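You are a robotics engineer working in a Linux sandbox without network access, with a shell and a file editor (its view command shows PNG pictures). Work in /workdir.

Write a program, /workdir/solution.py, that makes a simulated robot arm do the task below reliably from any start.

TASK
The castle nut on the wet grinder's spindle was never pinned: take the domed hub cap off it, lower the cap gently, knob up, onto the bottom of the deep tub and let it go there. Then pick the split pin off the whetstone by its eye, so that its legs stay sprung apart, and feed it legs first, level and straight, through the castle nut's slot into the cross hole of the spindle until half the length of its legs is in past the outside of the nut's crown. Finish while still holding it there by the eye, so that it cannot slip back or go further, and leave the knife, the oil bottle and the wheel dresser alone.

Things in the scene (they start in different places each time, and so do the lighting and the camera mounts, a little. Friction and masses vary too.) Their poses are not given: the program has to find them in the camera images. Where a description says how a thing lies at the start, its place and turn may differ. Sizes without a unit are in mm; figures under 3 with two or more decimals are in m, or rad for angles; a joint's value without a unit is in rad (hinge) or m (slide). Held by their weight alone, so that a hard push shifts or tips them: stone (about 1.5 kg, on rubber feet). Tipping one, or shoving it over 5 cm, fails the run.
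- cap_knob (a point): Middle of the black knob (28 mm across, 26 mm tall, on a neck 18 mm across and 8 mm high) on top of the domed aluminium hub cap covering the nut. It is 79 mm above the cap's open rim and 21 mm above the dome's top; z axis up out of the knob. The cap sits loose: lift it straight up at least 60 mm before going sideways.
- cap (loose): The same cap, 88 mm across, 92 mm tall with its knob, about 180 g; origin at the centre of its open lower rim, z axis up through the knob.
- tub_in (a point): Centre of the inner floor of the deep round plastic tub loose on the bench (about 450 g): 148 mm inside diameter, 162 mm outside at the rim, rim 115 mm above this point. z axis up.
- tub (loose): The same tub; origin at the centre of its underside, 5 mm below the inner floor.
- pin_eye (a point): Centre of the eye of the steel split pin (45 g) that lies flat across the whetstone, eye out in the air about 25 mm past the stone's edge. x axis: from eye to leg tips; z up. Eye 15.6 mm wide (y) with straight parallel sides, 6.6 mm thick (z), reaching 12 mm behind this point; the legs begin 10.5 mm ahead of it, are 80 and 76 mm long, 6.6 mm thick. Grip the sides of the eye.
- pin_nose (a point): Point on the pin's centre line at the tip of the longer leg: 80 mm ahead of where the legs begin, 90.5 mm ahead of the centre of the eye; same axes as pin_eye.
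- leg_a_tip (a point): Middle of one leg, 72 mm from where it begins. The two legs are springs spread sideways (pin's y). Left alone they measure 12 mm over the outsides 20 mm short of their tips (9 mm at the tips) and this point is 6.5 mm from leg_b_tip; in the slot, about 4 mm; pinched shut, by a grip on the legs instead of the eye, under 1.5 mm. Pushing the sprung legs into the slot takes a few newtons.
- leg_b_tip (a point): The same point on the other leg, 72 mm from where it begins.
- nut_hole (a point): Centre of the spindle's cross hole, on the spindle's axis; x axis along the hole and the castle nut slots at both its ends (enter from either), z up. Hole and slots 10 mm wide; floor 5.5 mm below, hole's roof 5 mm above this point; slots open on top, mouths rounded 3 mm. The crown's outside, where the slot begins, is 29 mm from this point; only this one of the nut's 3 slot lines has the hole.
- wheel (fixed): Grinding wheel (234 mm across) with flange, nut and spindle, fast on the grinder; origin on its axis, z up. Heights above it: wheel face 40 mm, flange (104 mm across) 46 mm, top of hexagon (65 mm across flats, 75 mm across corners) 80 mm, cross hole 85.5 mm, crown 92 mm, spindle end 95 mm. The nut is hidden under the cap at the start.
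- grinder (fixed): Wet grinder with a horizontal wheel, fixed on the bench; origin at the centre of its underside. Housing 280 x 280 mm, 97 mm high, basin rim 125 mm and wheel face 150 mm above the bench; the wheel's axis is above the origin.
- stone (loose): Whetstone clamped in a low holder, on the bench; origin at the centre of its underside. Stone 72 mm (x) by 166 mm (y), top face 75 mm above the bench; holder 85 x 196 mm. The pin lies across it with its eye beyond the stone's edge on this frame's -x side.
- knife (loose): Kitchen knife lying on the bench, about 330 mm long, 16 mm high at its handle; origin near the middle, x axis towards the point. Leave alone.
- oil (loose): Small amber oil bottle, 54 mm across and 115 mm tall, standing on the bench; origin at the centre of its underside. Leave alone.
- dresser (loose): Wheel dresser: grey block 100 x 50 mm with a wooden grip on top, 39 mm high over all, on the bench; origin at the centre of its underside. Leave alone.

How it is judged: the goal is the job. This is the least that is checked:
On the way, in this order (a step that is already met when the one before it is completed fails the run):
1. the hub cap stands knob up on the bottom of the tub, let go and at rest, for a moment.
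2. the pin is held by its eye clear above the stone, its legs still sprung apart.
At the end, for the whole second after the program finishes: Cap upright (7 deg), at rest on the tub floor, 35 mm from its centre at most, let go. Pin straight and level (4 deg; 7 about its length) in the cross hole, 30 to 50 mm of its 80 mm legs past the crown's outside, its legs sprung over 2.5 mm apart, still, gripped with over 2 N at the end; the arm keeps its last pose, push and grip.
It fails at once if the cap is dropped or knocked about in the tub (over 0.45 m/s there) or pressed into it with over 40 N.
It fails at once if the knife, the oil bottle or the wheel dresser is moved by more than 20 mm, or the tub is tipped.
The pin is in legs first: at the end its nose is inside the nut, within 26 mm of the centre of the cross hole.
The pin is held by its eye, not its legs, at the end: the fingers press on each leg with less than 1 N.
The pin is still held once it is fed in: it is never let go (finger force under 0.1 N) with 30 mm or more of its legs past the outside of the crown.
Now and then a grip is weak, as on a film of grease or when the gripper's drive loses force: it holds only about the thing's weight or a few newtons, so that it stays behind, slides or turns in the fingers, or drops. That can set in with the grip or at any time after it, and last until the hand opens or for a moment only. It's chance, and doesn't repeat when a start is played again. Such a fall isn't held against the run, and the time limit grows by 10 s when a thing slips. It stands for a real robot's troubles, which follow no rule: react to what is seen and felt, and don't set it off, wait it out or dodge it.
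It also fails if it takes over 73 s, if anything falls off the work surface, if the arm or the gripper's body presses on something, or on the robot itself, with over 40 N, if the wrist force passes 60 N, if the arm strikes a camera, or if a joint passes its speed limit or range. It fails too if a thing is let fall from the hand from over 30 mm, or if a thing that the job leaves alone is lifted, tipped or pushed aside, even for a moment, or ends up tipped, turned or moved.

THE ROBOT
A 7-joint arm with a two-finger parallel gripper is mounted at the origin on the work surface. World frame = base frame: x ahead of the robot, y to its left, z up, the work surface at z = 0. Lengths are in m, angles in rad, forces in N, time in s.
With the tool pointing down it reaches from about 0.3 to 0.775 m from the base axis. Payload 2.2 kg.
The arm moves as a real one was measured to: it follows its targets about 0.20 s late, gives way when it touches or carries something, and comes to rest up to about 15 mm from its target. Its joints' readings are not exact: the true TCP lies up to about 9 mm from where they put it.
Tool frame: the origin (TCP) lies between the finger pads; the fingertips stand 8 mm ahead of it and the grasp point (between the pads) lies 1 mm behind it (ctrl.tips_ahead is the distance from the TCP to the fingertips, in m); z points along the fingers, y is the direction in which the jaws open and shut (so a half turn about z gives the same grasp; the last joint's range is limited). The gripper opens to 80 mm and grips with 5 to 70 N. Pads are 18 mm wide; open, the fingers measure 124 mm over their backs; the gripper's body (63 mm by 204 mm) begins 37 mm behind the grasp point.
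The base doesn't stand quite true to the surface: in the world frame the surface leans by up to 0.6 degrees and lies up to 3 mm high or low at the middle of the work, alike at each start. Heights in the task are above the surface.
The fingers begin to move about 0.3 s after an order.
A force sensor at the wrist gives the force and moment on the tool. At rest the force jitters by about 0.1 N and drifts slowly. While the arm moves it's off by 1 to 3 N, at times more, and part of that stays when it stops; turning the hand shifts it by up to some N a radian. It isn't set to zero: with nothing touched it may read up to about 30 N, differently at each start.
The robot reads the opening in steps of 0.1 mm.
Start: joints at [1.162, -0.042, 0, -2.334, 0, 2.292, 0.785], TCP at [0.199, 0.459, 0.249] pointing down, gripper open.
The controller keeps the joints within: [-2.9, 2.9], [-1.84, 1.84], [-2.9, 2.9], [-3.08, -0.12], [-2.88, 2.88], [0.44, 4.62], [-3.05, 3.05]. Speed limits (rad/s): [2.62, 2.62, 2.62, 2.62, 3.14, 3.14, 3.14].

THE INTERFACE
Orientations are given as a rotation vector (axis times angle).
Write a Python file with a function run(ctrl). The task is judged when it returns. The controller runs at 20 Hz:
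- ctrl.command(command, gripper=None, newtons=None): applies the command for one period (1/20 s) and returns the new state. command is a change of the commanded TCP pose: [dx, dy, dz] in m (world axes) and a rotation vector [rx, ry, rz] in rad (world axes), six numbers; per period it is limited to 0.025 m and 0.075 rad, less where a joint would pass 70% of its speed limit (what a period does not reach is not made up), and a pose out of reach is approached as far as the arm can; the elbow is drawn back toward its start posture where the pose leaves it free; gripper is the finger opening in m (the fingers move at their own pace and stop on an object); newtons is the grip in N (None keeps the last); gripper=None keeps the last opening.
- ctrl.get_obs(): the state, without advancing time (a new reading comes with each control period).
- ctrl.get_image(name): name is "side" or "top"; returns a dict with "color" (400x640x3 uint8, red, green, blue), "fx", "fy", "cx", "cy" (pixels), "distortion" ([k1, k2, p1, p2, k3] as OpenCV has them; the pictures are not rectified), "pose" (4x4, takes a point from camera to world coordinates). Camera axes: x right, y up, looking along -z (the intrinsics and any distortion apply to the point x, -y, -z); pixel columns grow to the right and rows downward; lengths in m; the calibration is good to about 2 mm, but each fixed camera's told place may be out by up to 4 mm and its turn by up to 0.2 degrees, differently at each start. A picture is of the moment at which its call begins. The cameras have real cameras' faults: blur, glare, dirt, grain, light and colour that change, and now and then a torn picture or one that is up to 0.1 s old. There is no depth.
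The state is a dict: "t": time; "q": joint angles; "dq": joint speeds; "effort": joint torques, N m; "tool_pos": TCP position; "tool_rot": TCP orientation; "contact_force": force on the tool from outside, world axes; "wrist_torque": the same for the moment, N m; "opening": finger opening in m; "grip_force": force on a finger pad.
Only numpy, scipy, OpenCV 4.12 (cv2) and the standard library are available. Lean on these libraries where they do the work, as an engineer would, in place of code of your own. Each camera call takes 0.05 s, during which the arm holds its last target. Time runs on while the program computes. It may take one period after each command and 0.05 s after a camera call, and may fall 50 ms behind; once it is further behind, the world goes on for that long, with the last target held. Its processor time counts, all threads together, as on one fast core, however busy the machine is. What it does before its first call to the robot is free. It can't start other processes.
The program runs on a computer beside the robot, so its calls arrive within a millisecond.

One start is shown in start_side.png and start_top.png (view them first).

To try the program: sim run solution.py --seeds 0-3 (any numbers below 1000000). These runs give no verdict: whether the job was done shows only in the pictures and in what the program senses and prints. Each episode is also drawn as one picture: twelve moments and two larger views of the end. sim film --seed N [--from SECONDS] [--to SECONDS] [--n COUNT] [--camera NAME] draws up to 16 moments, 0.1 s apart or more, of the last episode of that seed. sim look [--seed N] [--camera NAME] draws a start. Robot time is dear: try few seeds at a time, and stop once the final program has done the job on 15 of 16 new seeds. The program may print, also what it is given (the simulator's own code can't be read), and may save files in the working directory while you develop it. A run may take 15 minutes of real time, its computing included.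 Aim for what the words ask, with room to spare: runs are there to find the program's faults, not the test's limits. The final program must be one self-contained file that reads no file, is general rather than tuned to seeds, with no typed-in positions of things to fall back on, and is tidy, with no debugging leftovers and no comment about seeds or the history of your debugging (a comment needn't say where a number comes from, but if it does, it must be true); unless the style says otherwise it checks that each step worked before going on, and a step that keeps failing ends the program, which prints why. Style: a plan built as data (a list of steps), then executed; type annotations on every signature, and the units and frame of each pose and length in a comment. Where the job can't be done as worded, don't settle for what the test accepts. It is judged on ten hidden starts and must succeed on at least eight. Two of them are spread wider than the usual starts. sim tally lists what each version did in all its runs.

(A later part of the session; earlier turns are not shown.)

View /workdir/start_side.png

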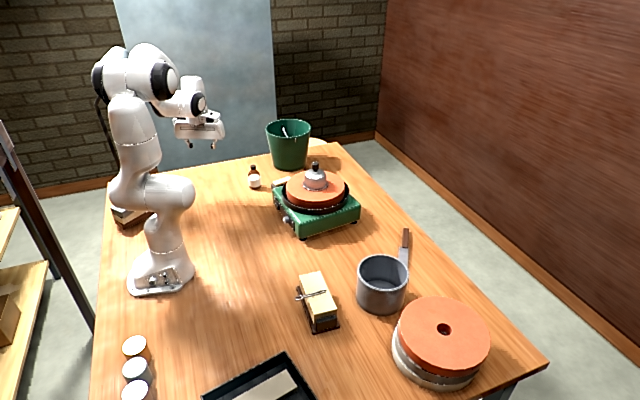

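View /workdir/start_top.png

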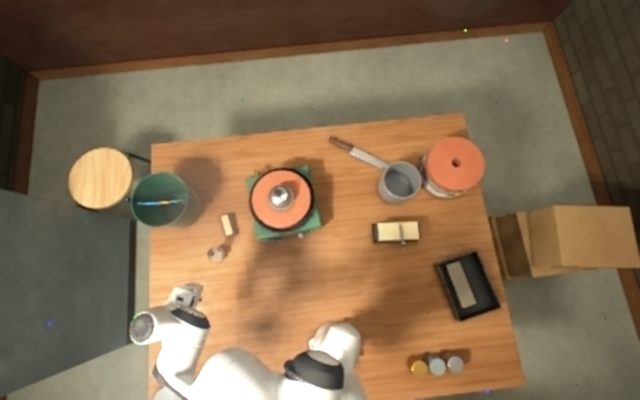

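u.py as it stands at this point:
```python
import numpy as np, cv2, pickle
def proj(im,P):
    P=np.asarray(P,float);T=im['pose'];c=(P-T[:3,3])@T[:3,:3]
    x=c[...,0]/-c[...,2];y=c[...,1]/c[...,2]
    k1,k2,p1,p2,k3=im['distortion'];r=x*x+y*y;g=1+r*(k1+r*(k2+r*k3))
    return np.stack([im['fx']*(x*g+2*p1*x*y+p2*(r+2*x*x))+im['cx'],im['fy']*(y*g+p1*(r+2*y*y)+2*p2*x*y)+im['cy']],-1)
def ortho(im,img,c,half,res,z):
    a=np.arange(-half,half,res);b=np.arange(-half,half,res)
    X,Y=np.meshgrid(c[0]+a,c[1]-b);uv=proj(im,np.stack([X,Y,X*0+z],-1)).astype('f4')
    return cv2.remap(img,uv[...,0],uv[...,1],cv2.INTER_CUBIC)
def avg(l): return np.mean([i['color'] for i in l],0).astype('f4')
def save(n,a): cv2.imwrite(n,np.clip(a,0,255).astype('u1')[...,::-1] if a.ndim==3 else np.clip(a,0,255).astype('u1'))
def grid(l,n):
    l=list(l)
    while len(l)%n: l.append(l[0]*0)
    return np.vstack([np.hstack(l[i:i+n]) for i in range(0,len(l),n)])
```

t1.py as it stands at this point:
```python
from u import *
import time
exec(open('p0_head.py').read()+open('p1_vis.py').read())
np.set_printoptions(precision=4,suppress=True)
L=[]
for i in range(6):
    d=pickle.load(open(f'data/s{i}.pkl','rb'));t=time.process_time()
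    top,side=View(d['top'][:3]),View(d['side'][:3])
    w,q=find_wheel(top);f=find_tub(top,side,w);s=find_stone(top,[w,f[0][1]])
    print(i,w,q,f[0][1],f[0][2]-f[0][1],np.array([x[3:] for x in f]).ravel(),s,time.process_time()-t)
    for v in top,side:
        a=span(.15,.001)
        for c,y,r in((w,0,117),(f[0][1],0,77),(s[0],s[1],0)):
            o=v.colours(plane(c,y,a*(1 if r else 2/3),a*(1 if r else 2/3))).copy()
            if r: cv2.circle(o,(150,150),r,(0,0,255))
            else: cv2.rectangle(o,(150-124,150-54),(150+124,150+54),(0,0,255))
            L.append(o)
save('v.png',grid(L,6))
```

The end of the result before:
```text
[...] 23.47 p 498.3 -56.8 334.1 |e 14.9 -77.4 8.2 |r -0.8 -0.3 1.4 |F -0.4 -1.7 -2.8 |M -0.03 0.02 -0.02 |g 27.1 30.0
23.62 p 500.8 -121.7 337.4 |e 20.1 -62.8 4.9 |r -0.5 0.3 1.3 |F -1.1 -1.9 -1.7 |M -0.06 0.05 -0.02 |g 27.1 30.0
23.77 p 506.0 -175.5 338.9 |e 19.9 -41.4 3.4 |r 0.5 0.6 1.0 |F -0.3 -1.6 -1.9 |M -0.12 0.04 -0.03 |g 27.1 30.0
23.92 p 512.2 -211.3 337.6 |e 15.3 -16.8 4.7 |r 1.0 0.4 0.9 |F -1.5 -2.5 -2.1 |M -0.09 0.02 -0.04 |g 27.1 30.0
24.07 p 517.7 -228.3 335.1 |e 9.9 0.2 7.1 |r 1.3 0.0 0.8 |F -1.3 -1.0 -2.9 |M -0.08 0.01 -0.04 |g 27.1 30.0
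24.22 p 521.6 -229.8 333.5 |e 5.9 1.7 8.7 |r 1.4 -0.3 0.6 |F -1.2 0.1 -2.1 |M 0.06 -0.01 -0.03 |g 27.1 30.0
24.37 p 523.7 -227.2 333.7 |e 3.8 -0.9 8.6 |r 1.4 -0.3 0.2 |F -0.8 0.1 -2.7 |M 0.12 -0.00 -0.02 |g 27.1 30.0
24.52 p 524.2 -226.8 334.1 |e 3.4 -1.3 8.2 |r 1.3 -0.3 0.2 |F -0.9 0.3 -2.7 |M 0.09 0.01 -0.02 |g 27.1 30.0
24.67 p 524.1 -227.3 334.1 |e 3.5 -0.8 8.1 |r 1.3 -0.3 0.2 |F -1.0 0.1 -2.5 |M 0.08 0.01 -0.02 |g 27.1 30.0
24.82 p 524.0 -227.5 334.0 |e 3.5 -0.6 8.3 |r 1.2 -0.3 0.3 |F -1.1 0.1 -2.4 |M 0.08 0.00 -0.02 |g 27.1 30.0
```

```bash
cd /workdir; cat > t2.py <<'E'
from u import *
import glob
exec(open('p0_head.py').read()+open('p1_vis.py').read())
L=[]
for f in sorted(glob.glob('data/e1_*')):
    ims=pickle.load(open(f,'rb'))[1]
    w,_=find_wheel(View(ims['start']['top']))
    for n in 'top','side':
        v=View(ims['nut'][n]);c=w+UP*.048
        u,vv=v.pixels(c).round().astype(int)
        L.append(cv2.resize(v.rgb[vv-20:vv+20,u-20:u+20],(481,481),interpolation=cv2.INTER_NEAREST))
        L.append(v.colours(plane(c,0.,span(.06,.00025),span(.06,.00025))))
save('v.png',grid(L,4))
E
python3 t2.py
```

View /workdir/v.png

View /workdir/pics/film_8_1.png

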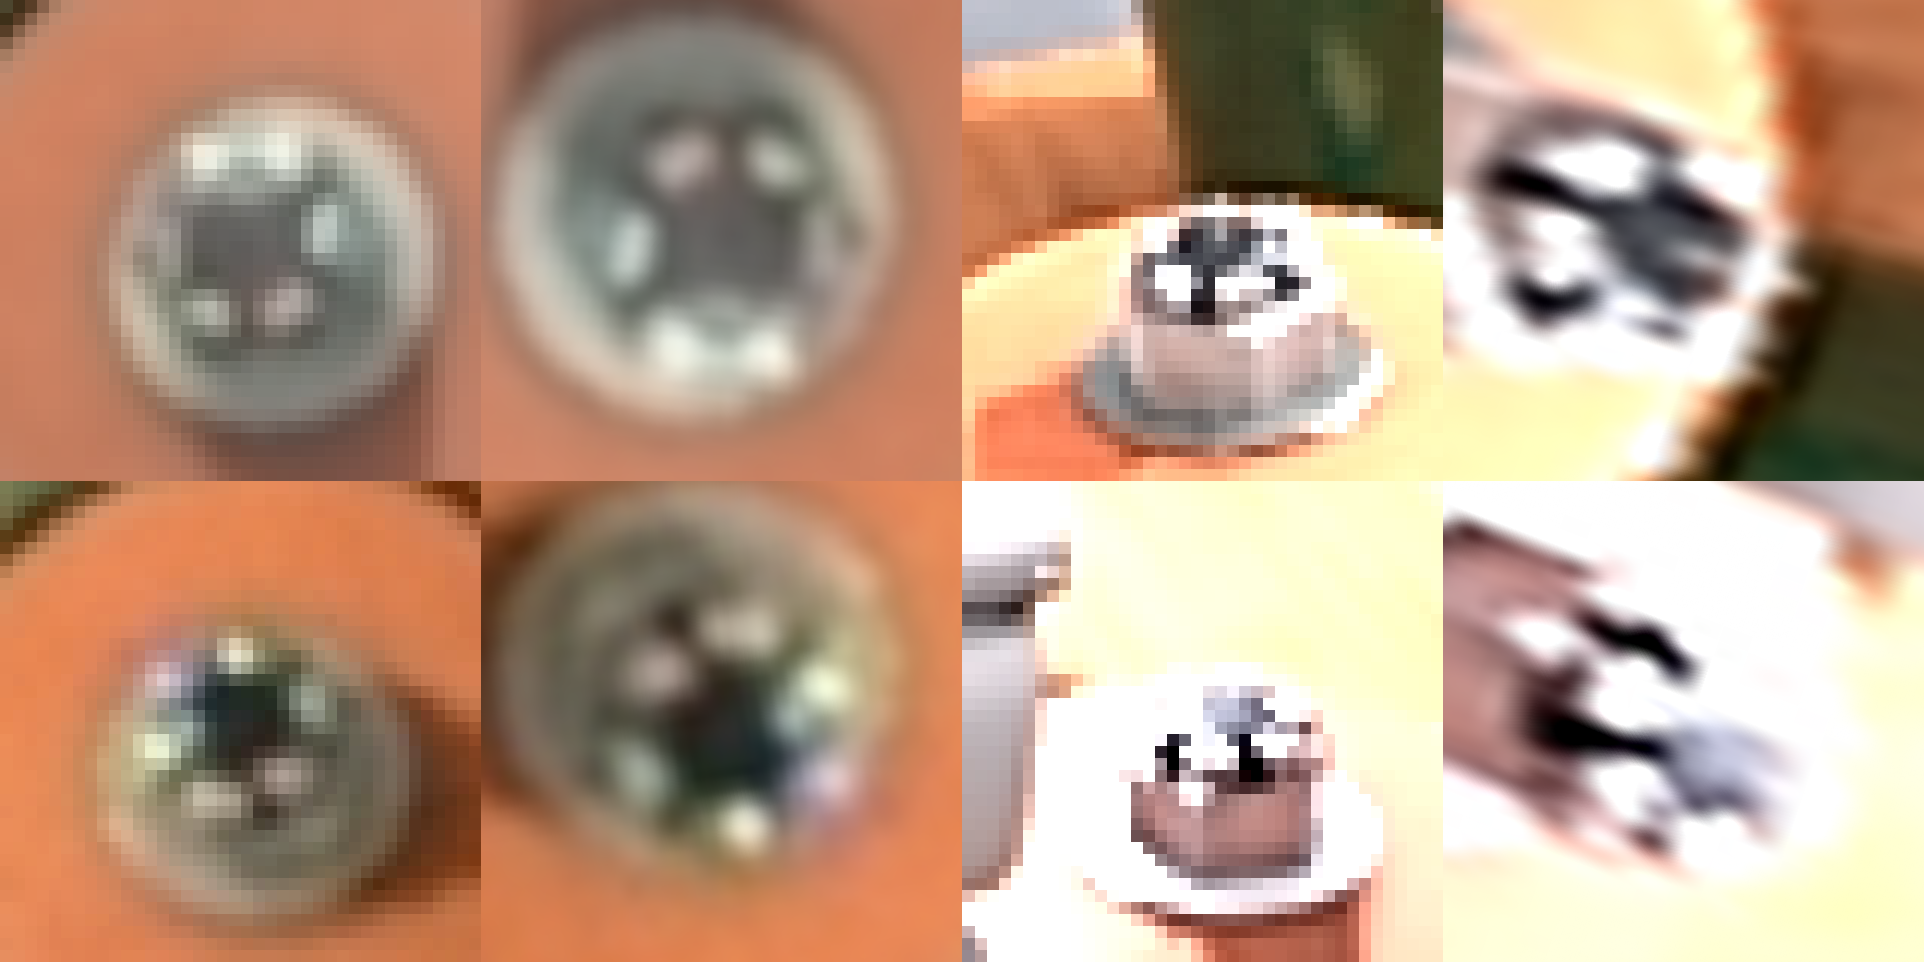

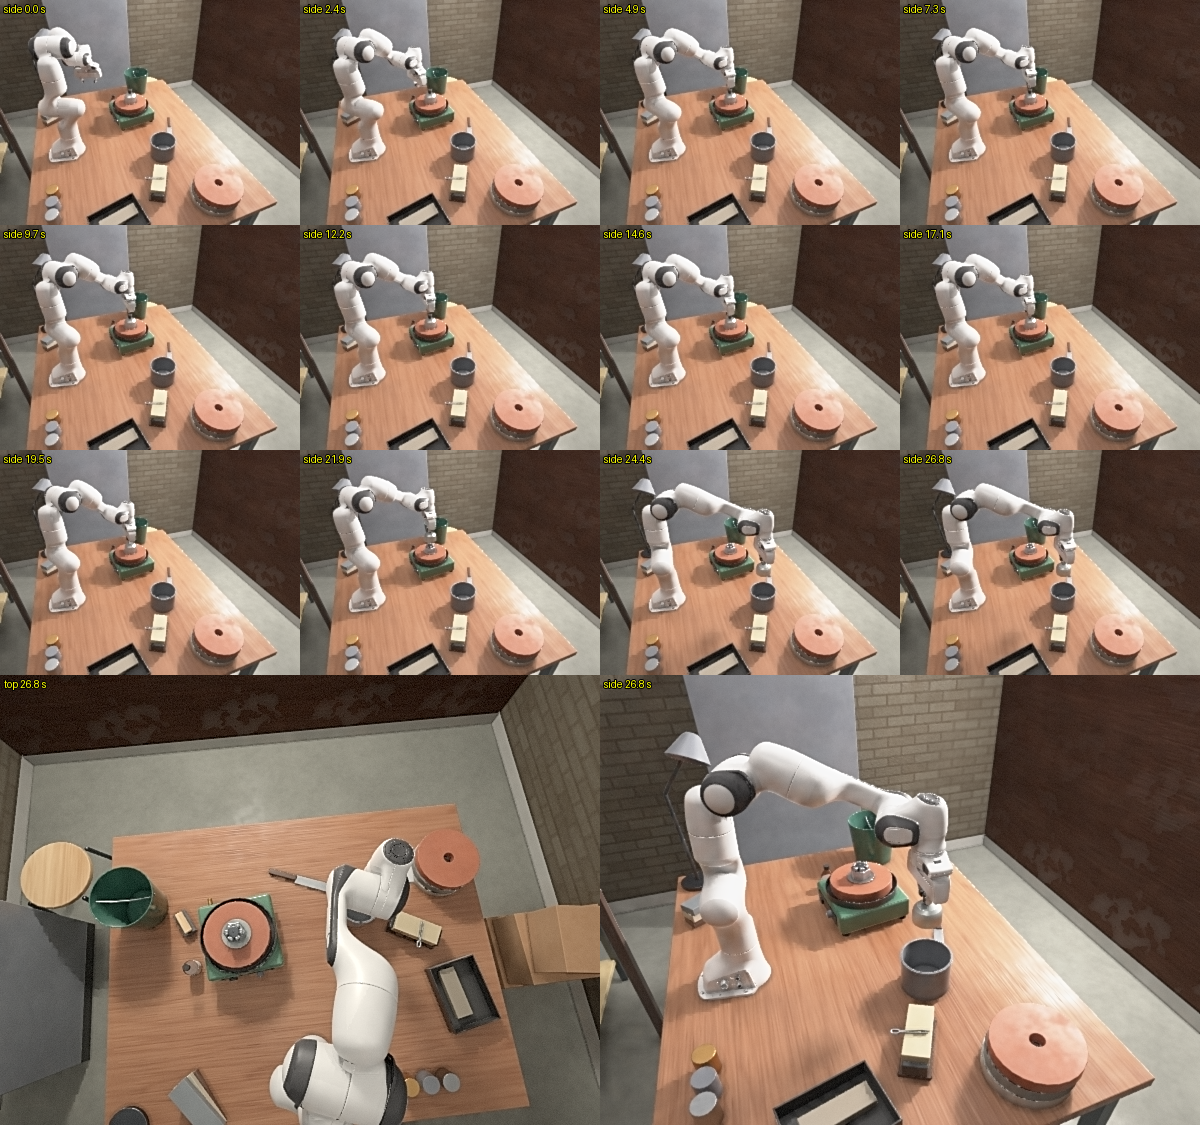

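```bash
cd /workdir; cat > model.py <<'E'
import numpy as np
from scipy.spatial.transform import Rotation as Ro
A=[0,0,0,.0825,-.0825,0,.088];Dd=[.333,0,.316,0,.384,0,0];AL=np.array([0,-1,1,1,-1,1,1])*np.pi/2
MASS=[4.97,.647,3.229,3.588,1.226,1.667,1.6]
COM=np.array([[.004,.002,-.048],[-.003,-.029,.003],[.0275,.039,-.0665],[-.053,.104,.027],[-.012,.041,-.038],[.06,-.014,-.0105],[.005,0,.11]])
def frames(q):
    T=np.eye(4);F=[]
    for a,d,al,t in zip(A,Dd,AL,q):
        ca,sa,c,s=np.cos(al),np.sin(al),np.cos(t),np.sin(t)
        T=T@np.array([[c,-s,0,a],[s*ca,c*ca,-sa,-d*sa],[s*sa,c*sa,ca,d*ca],[0,0,0,1]]);F.append(T)
    return np.array(F)
L=.2104
def fk(q):
    F=frames(q);p=F[6,:3,3]+L*F[6,:3,2];z=F[:,:3,2]
    return p,F[6,:3,:3]@Ro.from_rotvec([0,0,-np.pi/4]).as_matrix(),np.vstack([np.cross(z,p-F[:,:3,3]).T,z.T])
def mass(q):
    F=frames(q);z=F[:,:3,2];M=np.diag([.195]*4+[.074]*3)
    for i in range(7):
        c=F[i,:3,3]+F[i,:3,:3]@COM[i];m=(np.arange(7)<=i)[:,None]
        Jv=np.cross(z,c-F[:,:3,3])*m;M=M+MASS[i]*Jv@Jv.T+.01*(z*m)@(z*m).T
    return M
def greg(q):
    F=frames(q);z=F[:,:3,2];C=[]
    for i in range(1,7):
        m=(np.arange(7)<=i)
        C.append(np.cross(z,F[i,:3,3]-F[:,:3,3])[:,2]*m)
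        for k in range(3):C.append(np.cross(z,F[i,:3,k])[:,2]*m)
    return np.array(C).T
E
cat > id.py <<'E'
from model import *
import pickle,glob
np.set_printoptions(precision=3,suppress=True,linewidth=160)
logs=[pickle.load(open(f,'rb'))[0] for f in glob.glob('data/e1_*')]
o=logs[0][100];F=frames(o['q'])[6];print(F[:3,:3].T@(o['tool_pos']-F[:3,3]),Ro.from_matrix(F[:3,:3].T@Ro.from_rotvec(o['tool_rot']).as_matrix()).as_rotvec())
import model; model.L=(F[:3,:3].T@(o['tool_pos']-F[:3,3]))[2]
for lag in 0,.25,.5,.75,1,1.5:
  X=[];Y=[];X2=[];Y2=[]
  for log in logs:
    for i in range(3,len(log)-1):
        o=log[i];k=int(lag);f=lag-k;J=fk(o['q'])[2]
        E=lambda c:np.r_[c['cp']-o['tool_pos'],(Ro.from_rotvec(c['cr'])*Ro.from_rotvec(o['tool_rot']).inv()).as_rotvec()]
        e=(1-f)*E(log[i-k])+f*E(log[i-k-1]);v=J@o['dq']
        X.append(np.c_[J[:3].T@e[:3],J[3:].T@e[3:],-J[:3].T@v[:3],-J[3:].T@v[3:],np.diag(np.linalg.pinv(J)@e),-np.diag(o['dq']),greg(o['q'])]);Y.append(o['effort'])
        if o['grip_force']==0:
            X2.append(np.c_[np.diag(np.tanh((log[i+1]['q']-log[i-1]['q'])*10/.003)),np.diag(o['dq']),greg(o['q'])]);Y2.append(o['effort']-mass(o['q'])@(log[i+1]['q']-2*o['q']+log[i-1]['q'])*400)
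  X=np.vstack(X);Y=np.concatenate(Y);c=np.linalg.lstsq(X,Y,rcond=1e-9)[0];print(lag,c[:18],(X@c-Y).reshape(-1,7).std(0))
X=np.vstack(X2);Y=np.concatenate(Y2);c=np.linalg.lstsq(X,Y,rcond=1e-9)[0];print(c[:14],(X@c-Y).reshape(-1,7).std(0))
E
python3 id.py
```

```text
[-0.    -0.     0.211] [ 0.    -0.    -0.785]
0 [320.619   4.039  50.223   0.853 -31.001  37.13  -64.149  14.169  50.531  27.886  13.504  -3.183   8.931 -11.325   5.409  10.428   4.089   2.211] [0.363 0.314 0.433 0.419 0.248 0.191 0.092]
0.25 [331.404   4.674  49.33    0.958 -26.183  38.288 -62.781  14.982  51.868  27.969  13.879  -2.82    8.905 -10.951   5.463  10.251   3.815   2.143] [0.358 0.277 0.428 0.384 0.24  0.192 0.084]
0.5 [342.283   5.373  48.215   1.058 -20.532  39.379 -61.082  15.703  53.226  28.005  14.189  -2.452   8.836 -10.577   5.468  10.053   3.527   2.057] [0.352 0.242 0.423 0.348 0.233 0.193 0.075]
0.75 [353.079   6.116  46.825   1.145 -14.112  40.377 -59.113  16.301  54.602  27.999  14.423  -2.093   8.719 -10.208   5.421   9.833   3.224   1.951] [0.344 0.211 0.419 0.315 0.225 0.195 0.067]
1 [363.504   6.861  45.091   1.211  -7.129  41.255 -57.024  16.754  55.99   27.953  14.572  -1.769   8.549  -9.856   5.32    9.588   2.908   1.828] [0.338 0.187 0.416 0.285 0.218 0.199 0.059]
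1.5 [379.52    7.934  39.724   1.216   4.463  42.635 -54.898  17.105  58.775  27.862  14.69   -1.465   8.001  -9.195   4.925   8.86    2.243   1.522] [0.332 0.176 0.417 0.249 0.209 0.205 0.05 ]
[ 0.428  1.247  1.123  1.092  0.233  0.377  0.405 -0.779 -0.913 -5.687  0.092  5.788 -1.517 -0.24 ] [0.164 0.59  0.358 0.492 0.2   0.205 0.113]
```

```bash
cd /workdir; which gcc g++; cat > plant.py <<'E'
from model import *
import model; model.L=.211
P0=dict(kx=400.,kr=15.,dx=37.,dr=2.,kq=np.array([40,30,50,25,35,25,10.]),dq=np.array([4,6,5,5,3,2,1.]),fr=np.array([.45,1.2,.5,1.1,.3,.38,.4]),delay=.05,m=1.)
Q0=np.array([1.162,-.042,0,-2.334,0,2.292,.785])
class Plant:
    tips_ahead=.008
    def __init__(s,P=P0,q=Q0):
        s.P=P;s.q=q.copy();s.v=np.zeros(7);s.qd=q.copy();s.p,R,_=fk(q);s.R=Ro.from_matrix(R);s.t=0;s.h=[q.copy()]*5;s.f=np.zeros(7)
    def get_obs(s):
        p,R,_=fk(s.q);return dict(t=s.t,q=s.q.copy(),dq=s.v+np.random.randn(7)*.002,tool_pos=p,tool_rot=Ro.from_matrix(R).as_rotvec(),contact_force=np.zeros(3),wrist_torque=np.zeros(3),opening=.08,grip_force=0)
    def command(s,c,g=None,n=None):
        P=s.P;s.p=s.p+c[:3];s.R=Ro.from_rotvec(c[3:])*s.R
        for it in range(2):
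            p,R,J=fk(s.qd);Ji=np.linalg.pinv(J);s.qd=s.qd+Ji@np.r_[s.p-p,(s.R*Ro.from_matrix(R).inv()).as_rotvec()]+(it==0)*.05*(np.eye(7)-Ji@J)@(Q0-s.qd)
        s.h=s.h[1:]+[s.qd];J=fk(s.q)[2];M=mass(s.q)*P['m']
        K=J.T@np.diag([P['kx']]*3+[P['kr']]*3)@J+np.diag(P['kq']);D=J.T@np.diag([P['dx']]*3+[P['dr']]*3)@J+np.diag(P['dq']);h=.01
        W=np.linalg.inv(M+h*D)
        for k in range(5):
            x=3+(k+1)/5-P['delay']/.05;i=min(int(x),3);qd=s.h[i]+(x-i)*(s.h[i+1]-s.h[i])
            v=W@(M@s.v+h*(K@(qd-s.q)+s.f))
            for _ in range(3):
                for j in range(7):
                    f=min(max(s.f[j]-v[j]/W[j,j]/h,-P['fr'][j]),P['fr'][j]);v+=W[:,j]*h*(f-s.f[j]);s.f[j]=f
            s.v=v;s.q=s.q+h*v
        s.t+=.05;return s.get_obs()
E
cat > id2.py <<'E'
from plant import *
import pickle,glob
from scipy.optimize import least_squares
from multiprocessing import Pool
np.set_printoptions(precision=3,suppress=True,linewidth=160)
logs=[pickle.load(open(f,'rb'))[0] for f in glob.glob('data/e1_*')]
def mk(x):
    e=np.exp(x-1);return dict(kx=400*e[0],kr=15*e[1],dx=37*e[2],dr=2*e[3],kq=P0['kq']*e[4],dq=P0['dq']*e[5],fr=P0['fr']*e[6:13],delay=.05*e[13],m=e[14])
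def res(x):
    r=[]
    for log in logs:
        s=Plant(mk(x),log[0]['q'])
        for o in log[:265]:
            m=s.command(np.r_[o['cp']-s.p,(Ro.from_rotvec(o['cr'])*s.R.inv()).as_rotvec()])
            r.append(np.r_[(m['tool_pos']-o['tool_pos'])*1e3,(Ro.from_rotvec(m['tool_rot'])*Ro.from_rotvec(o['tool_rot']).inv()).as_rotvec()*200])
    return np.r_[np.ravel(r),(x-1)*3]
with Pool(4) as p: f=least_squares(res,np.ones(15),diff_step=.02,max_nfev=12,workers=p.map)
print(res(np.ones(15))[:-15].reshape(-1,6).std(0),f.fun[:-15].reshape(-1,6).std(0),mk(f.x));pickle.dump(mk(f.x),open('data/P.pkl','wb'))
E
time OMP_NUM_THREADS=1 python3 id2.py
```

```text
[2.646 2.044 0.896 1.919 0.864 1.619] [0.974 1.332 0.955 1.719 0.579 0.575] {'kx': np.float64(383.3662861575495), 'kr': np.float64(51.44177685058475), 'dx': np.float64(43.71655556476045), 'dr': np.float64(7.39286762077724), 'kq': array([33.513, 25.134, 41.891, 20.945, 29.323, 20.945,  8.378]), 'dq': array([3.761, 5.642, 4.702, 4.702, 2.821, 1.881, 0.94 ]), 'fr': array([0.074, 0.891, 0.304, 0.746, 0.603, 1.072, 0.587]), 'delay': np.float64(0.07432090322757279), 'm': np.float64(1.1084516194171274)}
which: no gcc in (/usr/local/sbin:/usr/local/bin:/usr/sbin:/usr/bin:/sbin:/bin)
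which: no g++ in (/usr/local/sbin:/usr/local/bin:/usr/sbin:/usr/bin:/sbin:/bin)

real	0m32.778s
user	1m39.648s
sys	0m0.112s
```

```bash
cd /workdir; python3 -c "
import pickle,glob,numpy as np
np.set_printoptions(precision=3,suppress=True)
l=pickle.load(open(glob.glob('data/e1_452*')[0],'rb'))[0]
for o in l[:200:12]:print(o['t'],o['q'])"
sed -i "s/(it==0)\*.05\*(np.eye(7)-Ji@J)@(Q0-s.qd)/(it==0)*P.get('ns',.1)*(np.eye(7)-Ji@J)@((Q0-s.qd)*[0,0,1,0,0,0,0])/" plant.py
sed -i "s/m=e\[14\])/m=e[14],ns=.1*e[15])/; s/ones(15)/ones(16)/g; s/:-15/:-16/g" id2.py;  OMP_NUM_THREADS=1 python3 id2.py
```

```text
0.6667 [ 1.162 -0.042  0.    -2.334  0.     2.292  0.785]
1.2667 [ 1.133 -0.044 -0.026 -2.341  0.     2.292  0.811]
1.8667 [ 1.002 -0.104 -0.112 -2.387 -0.     2.282  0.945]
2.4667 [ 0.823 -0.124 -0.197 -2.382 -0.008  2.264  1.109]
3.0667 [ 0.697 -0.101 -0.223 -2.322 -0.008  2.236  1.22 ]
3.6667 [ 0.657 -0.086 -0.198 -2.306 -0.008  2.232  1.236]
4.2667 [ 0.621 -0.085 -0.162 -2.306 -0.008  2.232  1.236]
4.8667 [ 0.591 -0.084 -0.133 -2.305 -0.008  2.232  1.236]
5.4667 [ 0.565 -0.067 -0.113 -2.285 -0.008  2.229  1.236]
6.0667 [ 0.544 -0.054 -0.095 -2.271 -0.008  2.227  1.236]
6.6667 [ 0.53  -0.054 -0.077 -2.271 -0.008  2.224  1.236]
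7.2667 [ 0.52  -0.054 -0.062 -2.271 -0.008  2.22   1.236]
7.8667 [ 0.511 -0.054 -0.052 -2.271 -0.008  2.22   1.236]
8.4667 [ 0.51  -0.054 -0.038 -2.271 -0.008  2.22   1.245]
9.0667 [ 0.509 -0.054 -0.031 -2.271 -0.008  2.22   1.252]
9.6667 [ 0.502 -0.054 -0.03  -2.271 -0.008  2.22   1.252]
10.2667 [ 0.491 -0.054 -0.03  -2.271 -0.008  2.22   1.252]
[2.717 2.13  0.937 1.596 0.943 1.5  ] [0.733 1.053 1.072 0.44  0.423 0.465] {'kx': np.float64(276.57692970025164), 'kr': np.float64(49.426828217101416), 'dx': np.float64(28.512818148396867), 'dr': np.float64(7.480278195163818), 'kq': array([43.708, 32.781, 54.635, 27.317, 38.244, 27.317, 10.927]), 'dq': array([5.022, 7.533, 6.277, 6.277, 3.766, 2.511, 1.255]), 'fr': array([1.261, 0.938, 1.06 , 0.811, 1.558, 1.182, 0.779]), 'delay': np.float64(0.06348832581076004), 'm': np.float64(0.7530498436252531), 'ns': np.float64(0.03936650811643359)}
```

```bash
cd /workdir; cat > p2_arm.py <<'E'

DT = 0.05
DH_A = (0, 0, 0, 0.0825, -0.0825, 0, 0.088)
DH_D = (0.333, 0, 0.316, 0, 0.384, 0, 0)
DH_TWIST = np.array([0, -1, 1, 1, -1, 1, 1]) * np.pi / 2
JOINT_STIFFNESS = np.diag([40.0, 30, 50, 25, 35, 25, 10])
TOOL_STIFFNESS = np.diag([400.0, 400, 400, 15, 15, 15])
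JOINT_FRICTION = np.array([0.6, 1.05, 0.7, 0.95, 0.6, 0.5, 0.36])
G = dict(lead=0.12, kp=0.8, ki=0.1, q0=0.001, ge=0.15, kd=0.0, fr=1.0, acc=0.0)


class StepFailed(Exception):
    pass


def jacobian(q, tcp):
    axes, origin, columns = np.eye(3), np.zeros(3), []
    for a, d, link in zip(DH_A, DH_D, Rotation.from_euler("XZ", np.c_[DH_TWIST, q]).as_matrix()):
        origin = origin + a * axes[:, 0]
        axes = axes @ link
        origin = origin + d * axes[:, 2]
        columns.append(np.r_[np.cross(axes[:, 2], tcp - origin), axes[:, 2]])
    return np.array(columns).T


def hand(yaw, pitch=0.0):
    return Rotation.from_euler("ZYX", [yaw, -pitch, np.pi])


def twist(pos, rot, from_pos, from_rot):
    return np.r_[pos - from_pos, (rot * from_rot.inv()).as_rotvec()]


def limited(vector, limit):
    return vector * min(1.0, limit / (np.linalg.norm(vector) + 1e-12))


class Arm:
    def __init__(self, ctrl):
        self.ctrl = ctrl
        self.history = [ctrl.get_obs()]
        self.sent = self.pos, self.rot
        self.goals = [self.sent] * 3
        self.trim = np.zeros(6)
        self.drag = np.zeros(7)
        self.error = np.zeros(6)
        self.fingers = (None, None)

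    @property
    def obs(self):
        return self.history[-1]

    @property
    def pos(self):
        return np.array(self.obs["tool_pos"])

    @property
    def rot(self):
        return Rotation.from_rotvec(self.obs["tool_rot"])

    def send(self, change):
        self.history.append(self.ctrl.command(change, *self.fingers))
        self.sent = self.sent[0] + change[:3], Rotation.from_rotvec(change[3:]) * self.sent[1]

    def track(self, pos, rot):
        error = twist(*self.goals[-2], self.pos, self.rot)
        advance = twist(pos, rot, *self.goals[-1])
        before = twist(*self.goals[-1], *self.goals[-2])
        self.goals = self.goals[1:] + [(pos, rot)]
        jac = jacobian(self.obs["q"], self.pos)
        self.drag = np.clip(self.drag + np.linalg.pinv(jac) @ (advance + G['ge'] * error) / G['q0'], -1, 1)
        stiffness = JOINT_STIFFNESS + jac.T @ TOOL_STIFFNESS @ jac
        self.trim += G['ki'] * np.r_[limited(error[:3], 0.002), limited(error[3:], 0.008)]
        self.trim = np.r_[limited(self.trim[:3], 0.015), limited(self.trim[3:], 0.04)]
        extra = (G['lead'] / DT * advance + G['acc'] * (advance - before) + G['kp'] * error + G['kd'] * (error - self.error) + self.trim
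                 + G['fr'] * jac @ np.linalg.solve(stiffness, JOINT_FRICTION * self.drag))
        self.error = error
        change = twist(pos + extra[:3], Rotation.from_rotvec(extra[3:]) * rot, *self.sent)
        self.send(np.r_[limited(change[:3], 0.0245), limited(change[3:], 0.073)])

    def move(self, pos, rot=None, speed=0.35, least=0.4):
        start, start_rot = self.goals[-1]
        way = twist(pos, start_rot if rot is None else rot, start, start_rot)
        length, angle = np.linalg.norm(way[:3]), np.linalg.norm(way[3:])
        seconds = max(least, 1.5 * length / speed, 2.4 * np.sqrt(length), 1.5 * angle / 1.3, 0.9 * np.sqrt(angle))
        for s in np.linspace(0, 1, int(seconds / DT) + 1)[1:]:
            part = way * s * s * (3 - 2 * s)
            self.track(start + part[:3], Rotation.from_rotvec(part[3:]) * start_rot)
E
cat > tune.py <<'E'
from plant import Plant,P0
import pickle,sys
from multiprocessing import Pool
exec(open('p0_head.py').read()+open('p2_arm.py').read())
np.set_printoptions(precision=3,suppress=True,linewidth=160)
Ps=[dict(P0,ns=.04,delay=.07),pickle.load(open('data/P.pkl','rb'))]
def ev(P):
    np.random.seed(0);a=Arm(Plant(P));E=[]
    def rec(): E.append(np.r_[a.error[:3]*1e3,a.error[3:]*150])
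    def hold(n,skip=4):
        for i in range(n):
            a.track(*a.goals[-1])
            if i>=skip:rec()
    def lin(v,n):
        for i in range(n):a.track(a.goals[-1][0]+np.array(v)*DT,a.goals[-1][1]);rec()
    a.move(np.array([.58,.15,.27]),hand(0));hold(10);lin([0,0,-.02],14);a.move(a.goals[-1][0]+[0,0,.005]);hold(12)
    a.move(np.array([.42,.2,.25]),hand(-.6));hold(12);lin(heading(-.6)*.02,14);lin([0,0,-.008],12);lin([0,0,.008],5);lin(heading(-.6)*.02,14);hold(20,0)
    return np.sqrt((np.array(E)**2).mean(0))
K=list(G)
def cost(x):
    G.update(zip(K,x));return sum(np.linalg.norm(ev(P)) for P in Ps)
x=np.array([.12,.8,.1,.001,.15,.5,.9,1.]);print(cost(x),cost([.12,.8,.2,1,0,0,0,0]));m=np.log(x);sd=np.array([.2,.5,.5,.5,.5,.7,.2,.7]);rng=np.random.default_rng(0)
with Pool(4) as p:
    for it in range(12):
        X=m+sd*rng.normal(size=(32,8));c=np.array(p.map(cost,np.exp(X)));b=X[np.argsort(c)[:7]];sd=.6*sd+.4*np.sqrt(((b-m)**2).mean(0));m=b.mean(0);print(c.min(),np.exp(m))
cost(np.exp(m));print(K,[ev(P) for P in Ps])
E
time OMP_NUM_THREADS=1 python3 tune.py
```

```text
4.89045799814213 6.356715805241972
4.209685806904185 [0.125 0.62  0.085 0.001 0.114 0.657 0.863 1.829]
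3.9552088990649112 [0.126 0.66  0.091 0.002 0.115 0.972 0.907 1.245]
4.094823378706246 [0.122 0.684 0.076 0.002 0.096 1.058 0.968 0.882]
3.8465504849739753 [0.114 0.665 0.068 0.002 0.093 1.002 1.    1.162]
4.015655206984319 [0.112 0.744 0.067 0.002 0.097 1.128 0.991 1.765]
3.6006820403393967 [0.121 0.742 0.071 0.001 0.102 1.285 1.006 2.678]
3.677868641458373 [0.131 0.719 0.062 0.001 0.079 1.178 1.041 2.813]
3.5993285393344054 [0.124 0.767 0.058 0.001 0.075 1.12  1.044 3.152]
3.4692219861653175 [0.131 0.764 0.052 0.001 0.072 1.281 1.106 3.073]
3.591201964140855 [0.13  0.758 0.044 0.001 0.067 1.368 1.114 2.61 ]
3.5418216827861713 [0.125 0.761 0.051 0.001 0.073 1.309 1.077 2.56 ]
3.4239552550935306 [0.128 0.785 0.06  0.001 0.065 1.358 1.09  3.211]
['lead', 'kp', 'ki', 'q0', 'ge', 'kd', 'fr', 'acc'] [array([0.693, 0.826, 0.926, 0.521, 0.317, 0.26 ]), array([0.914, 1.01 , 1.192, 0.393, 0.212, 0.312])]

real	1m1.344s
user	3m51.315s
sys	0m0.203s
```

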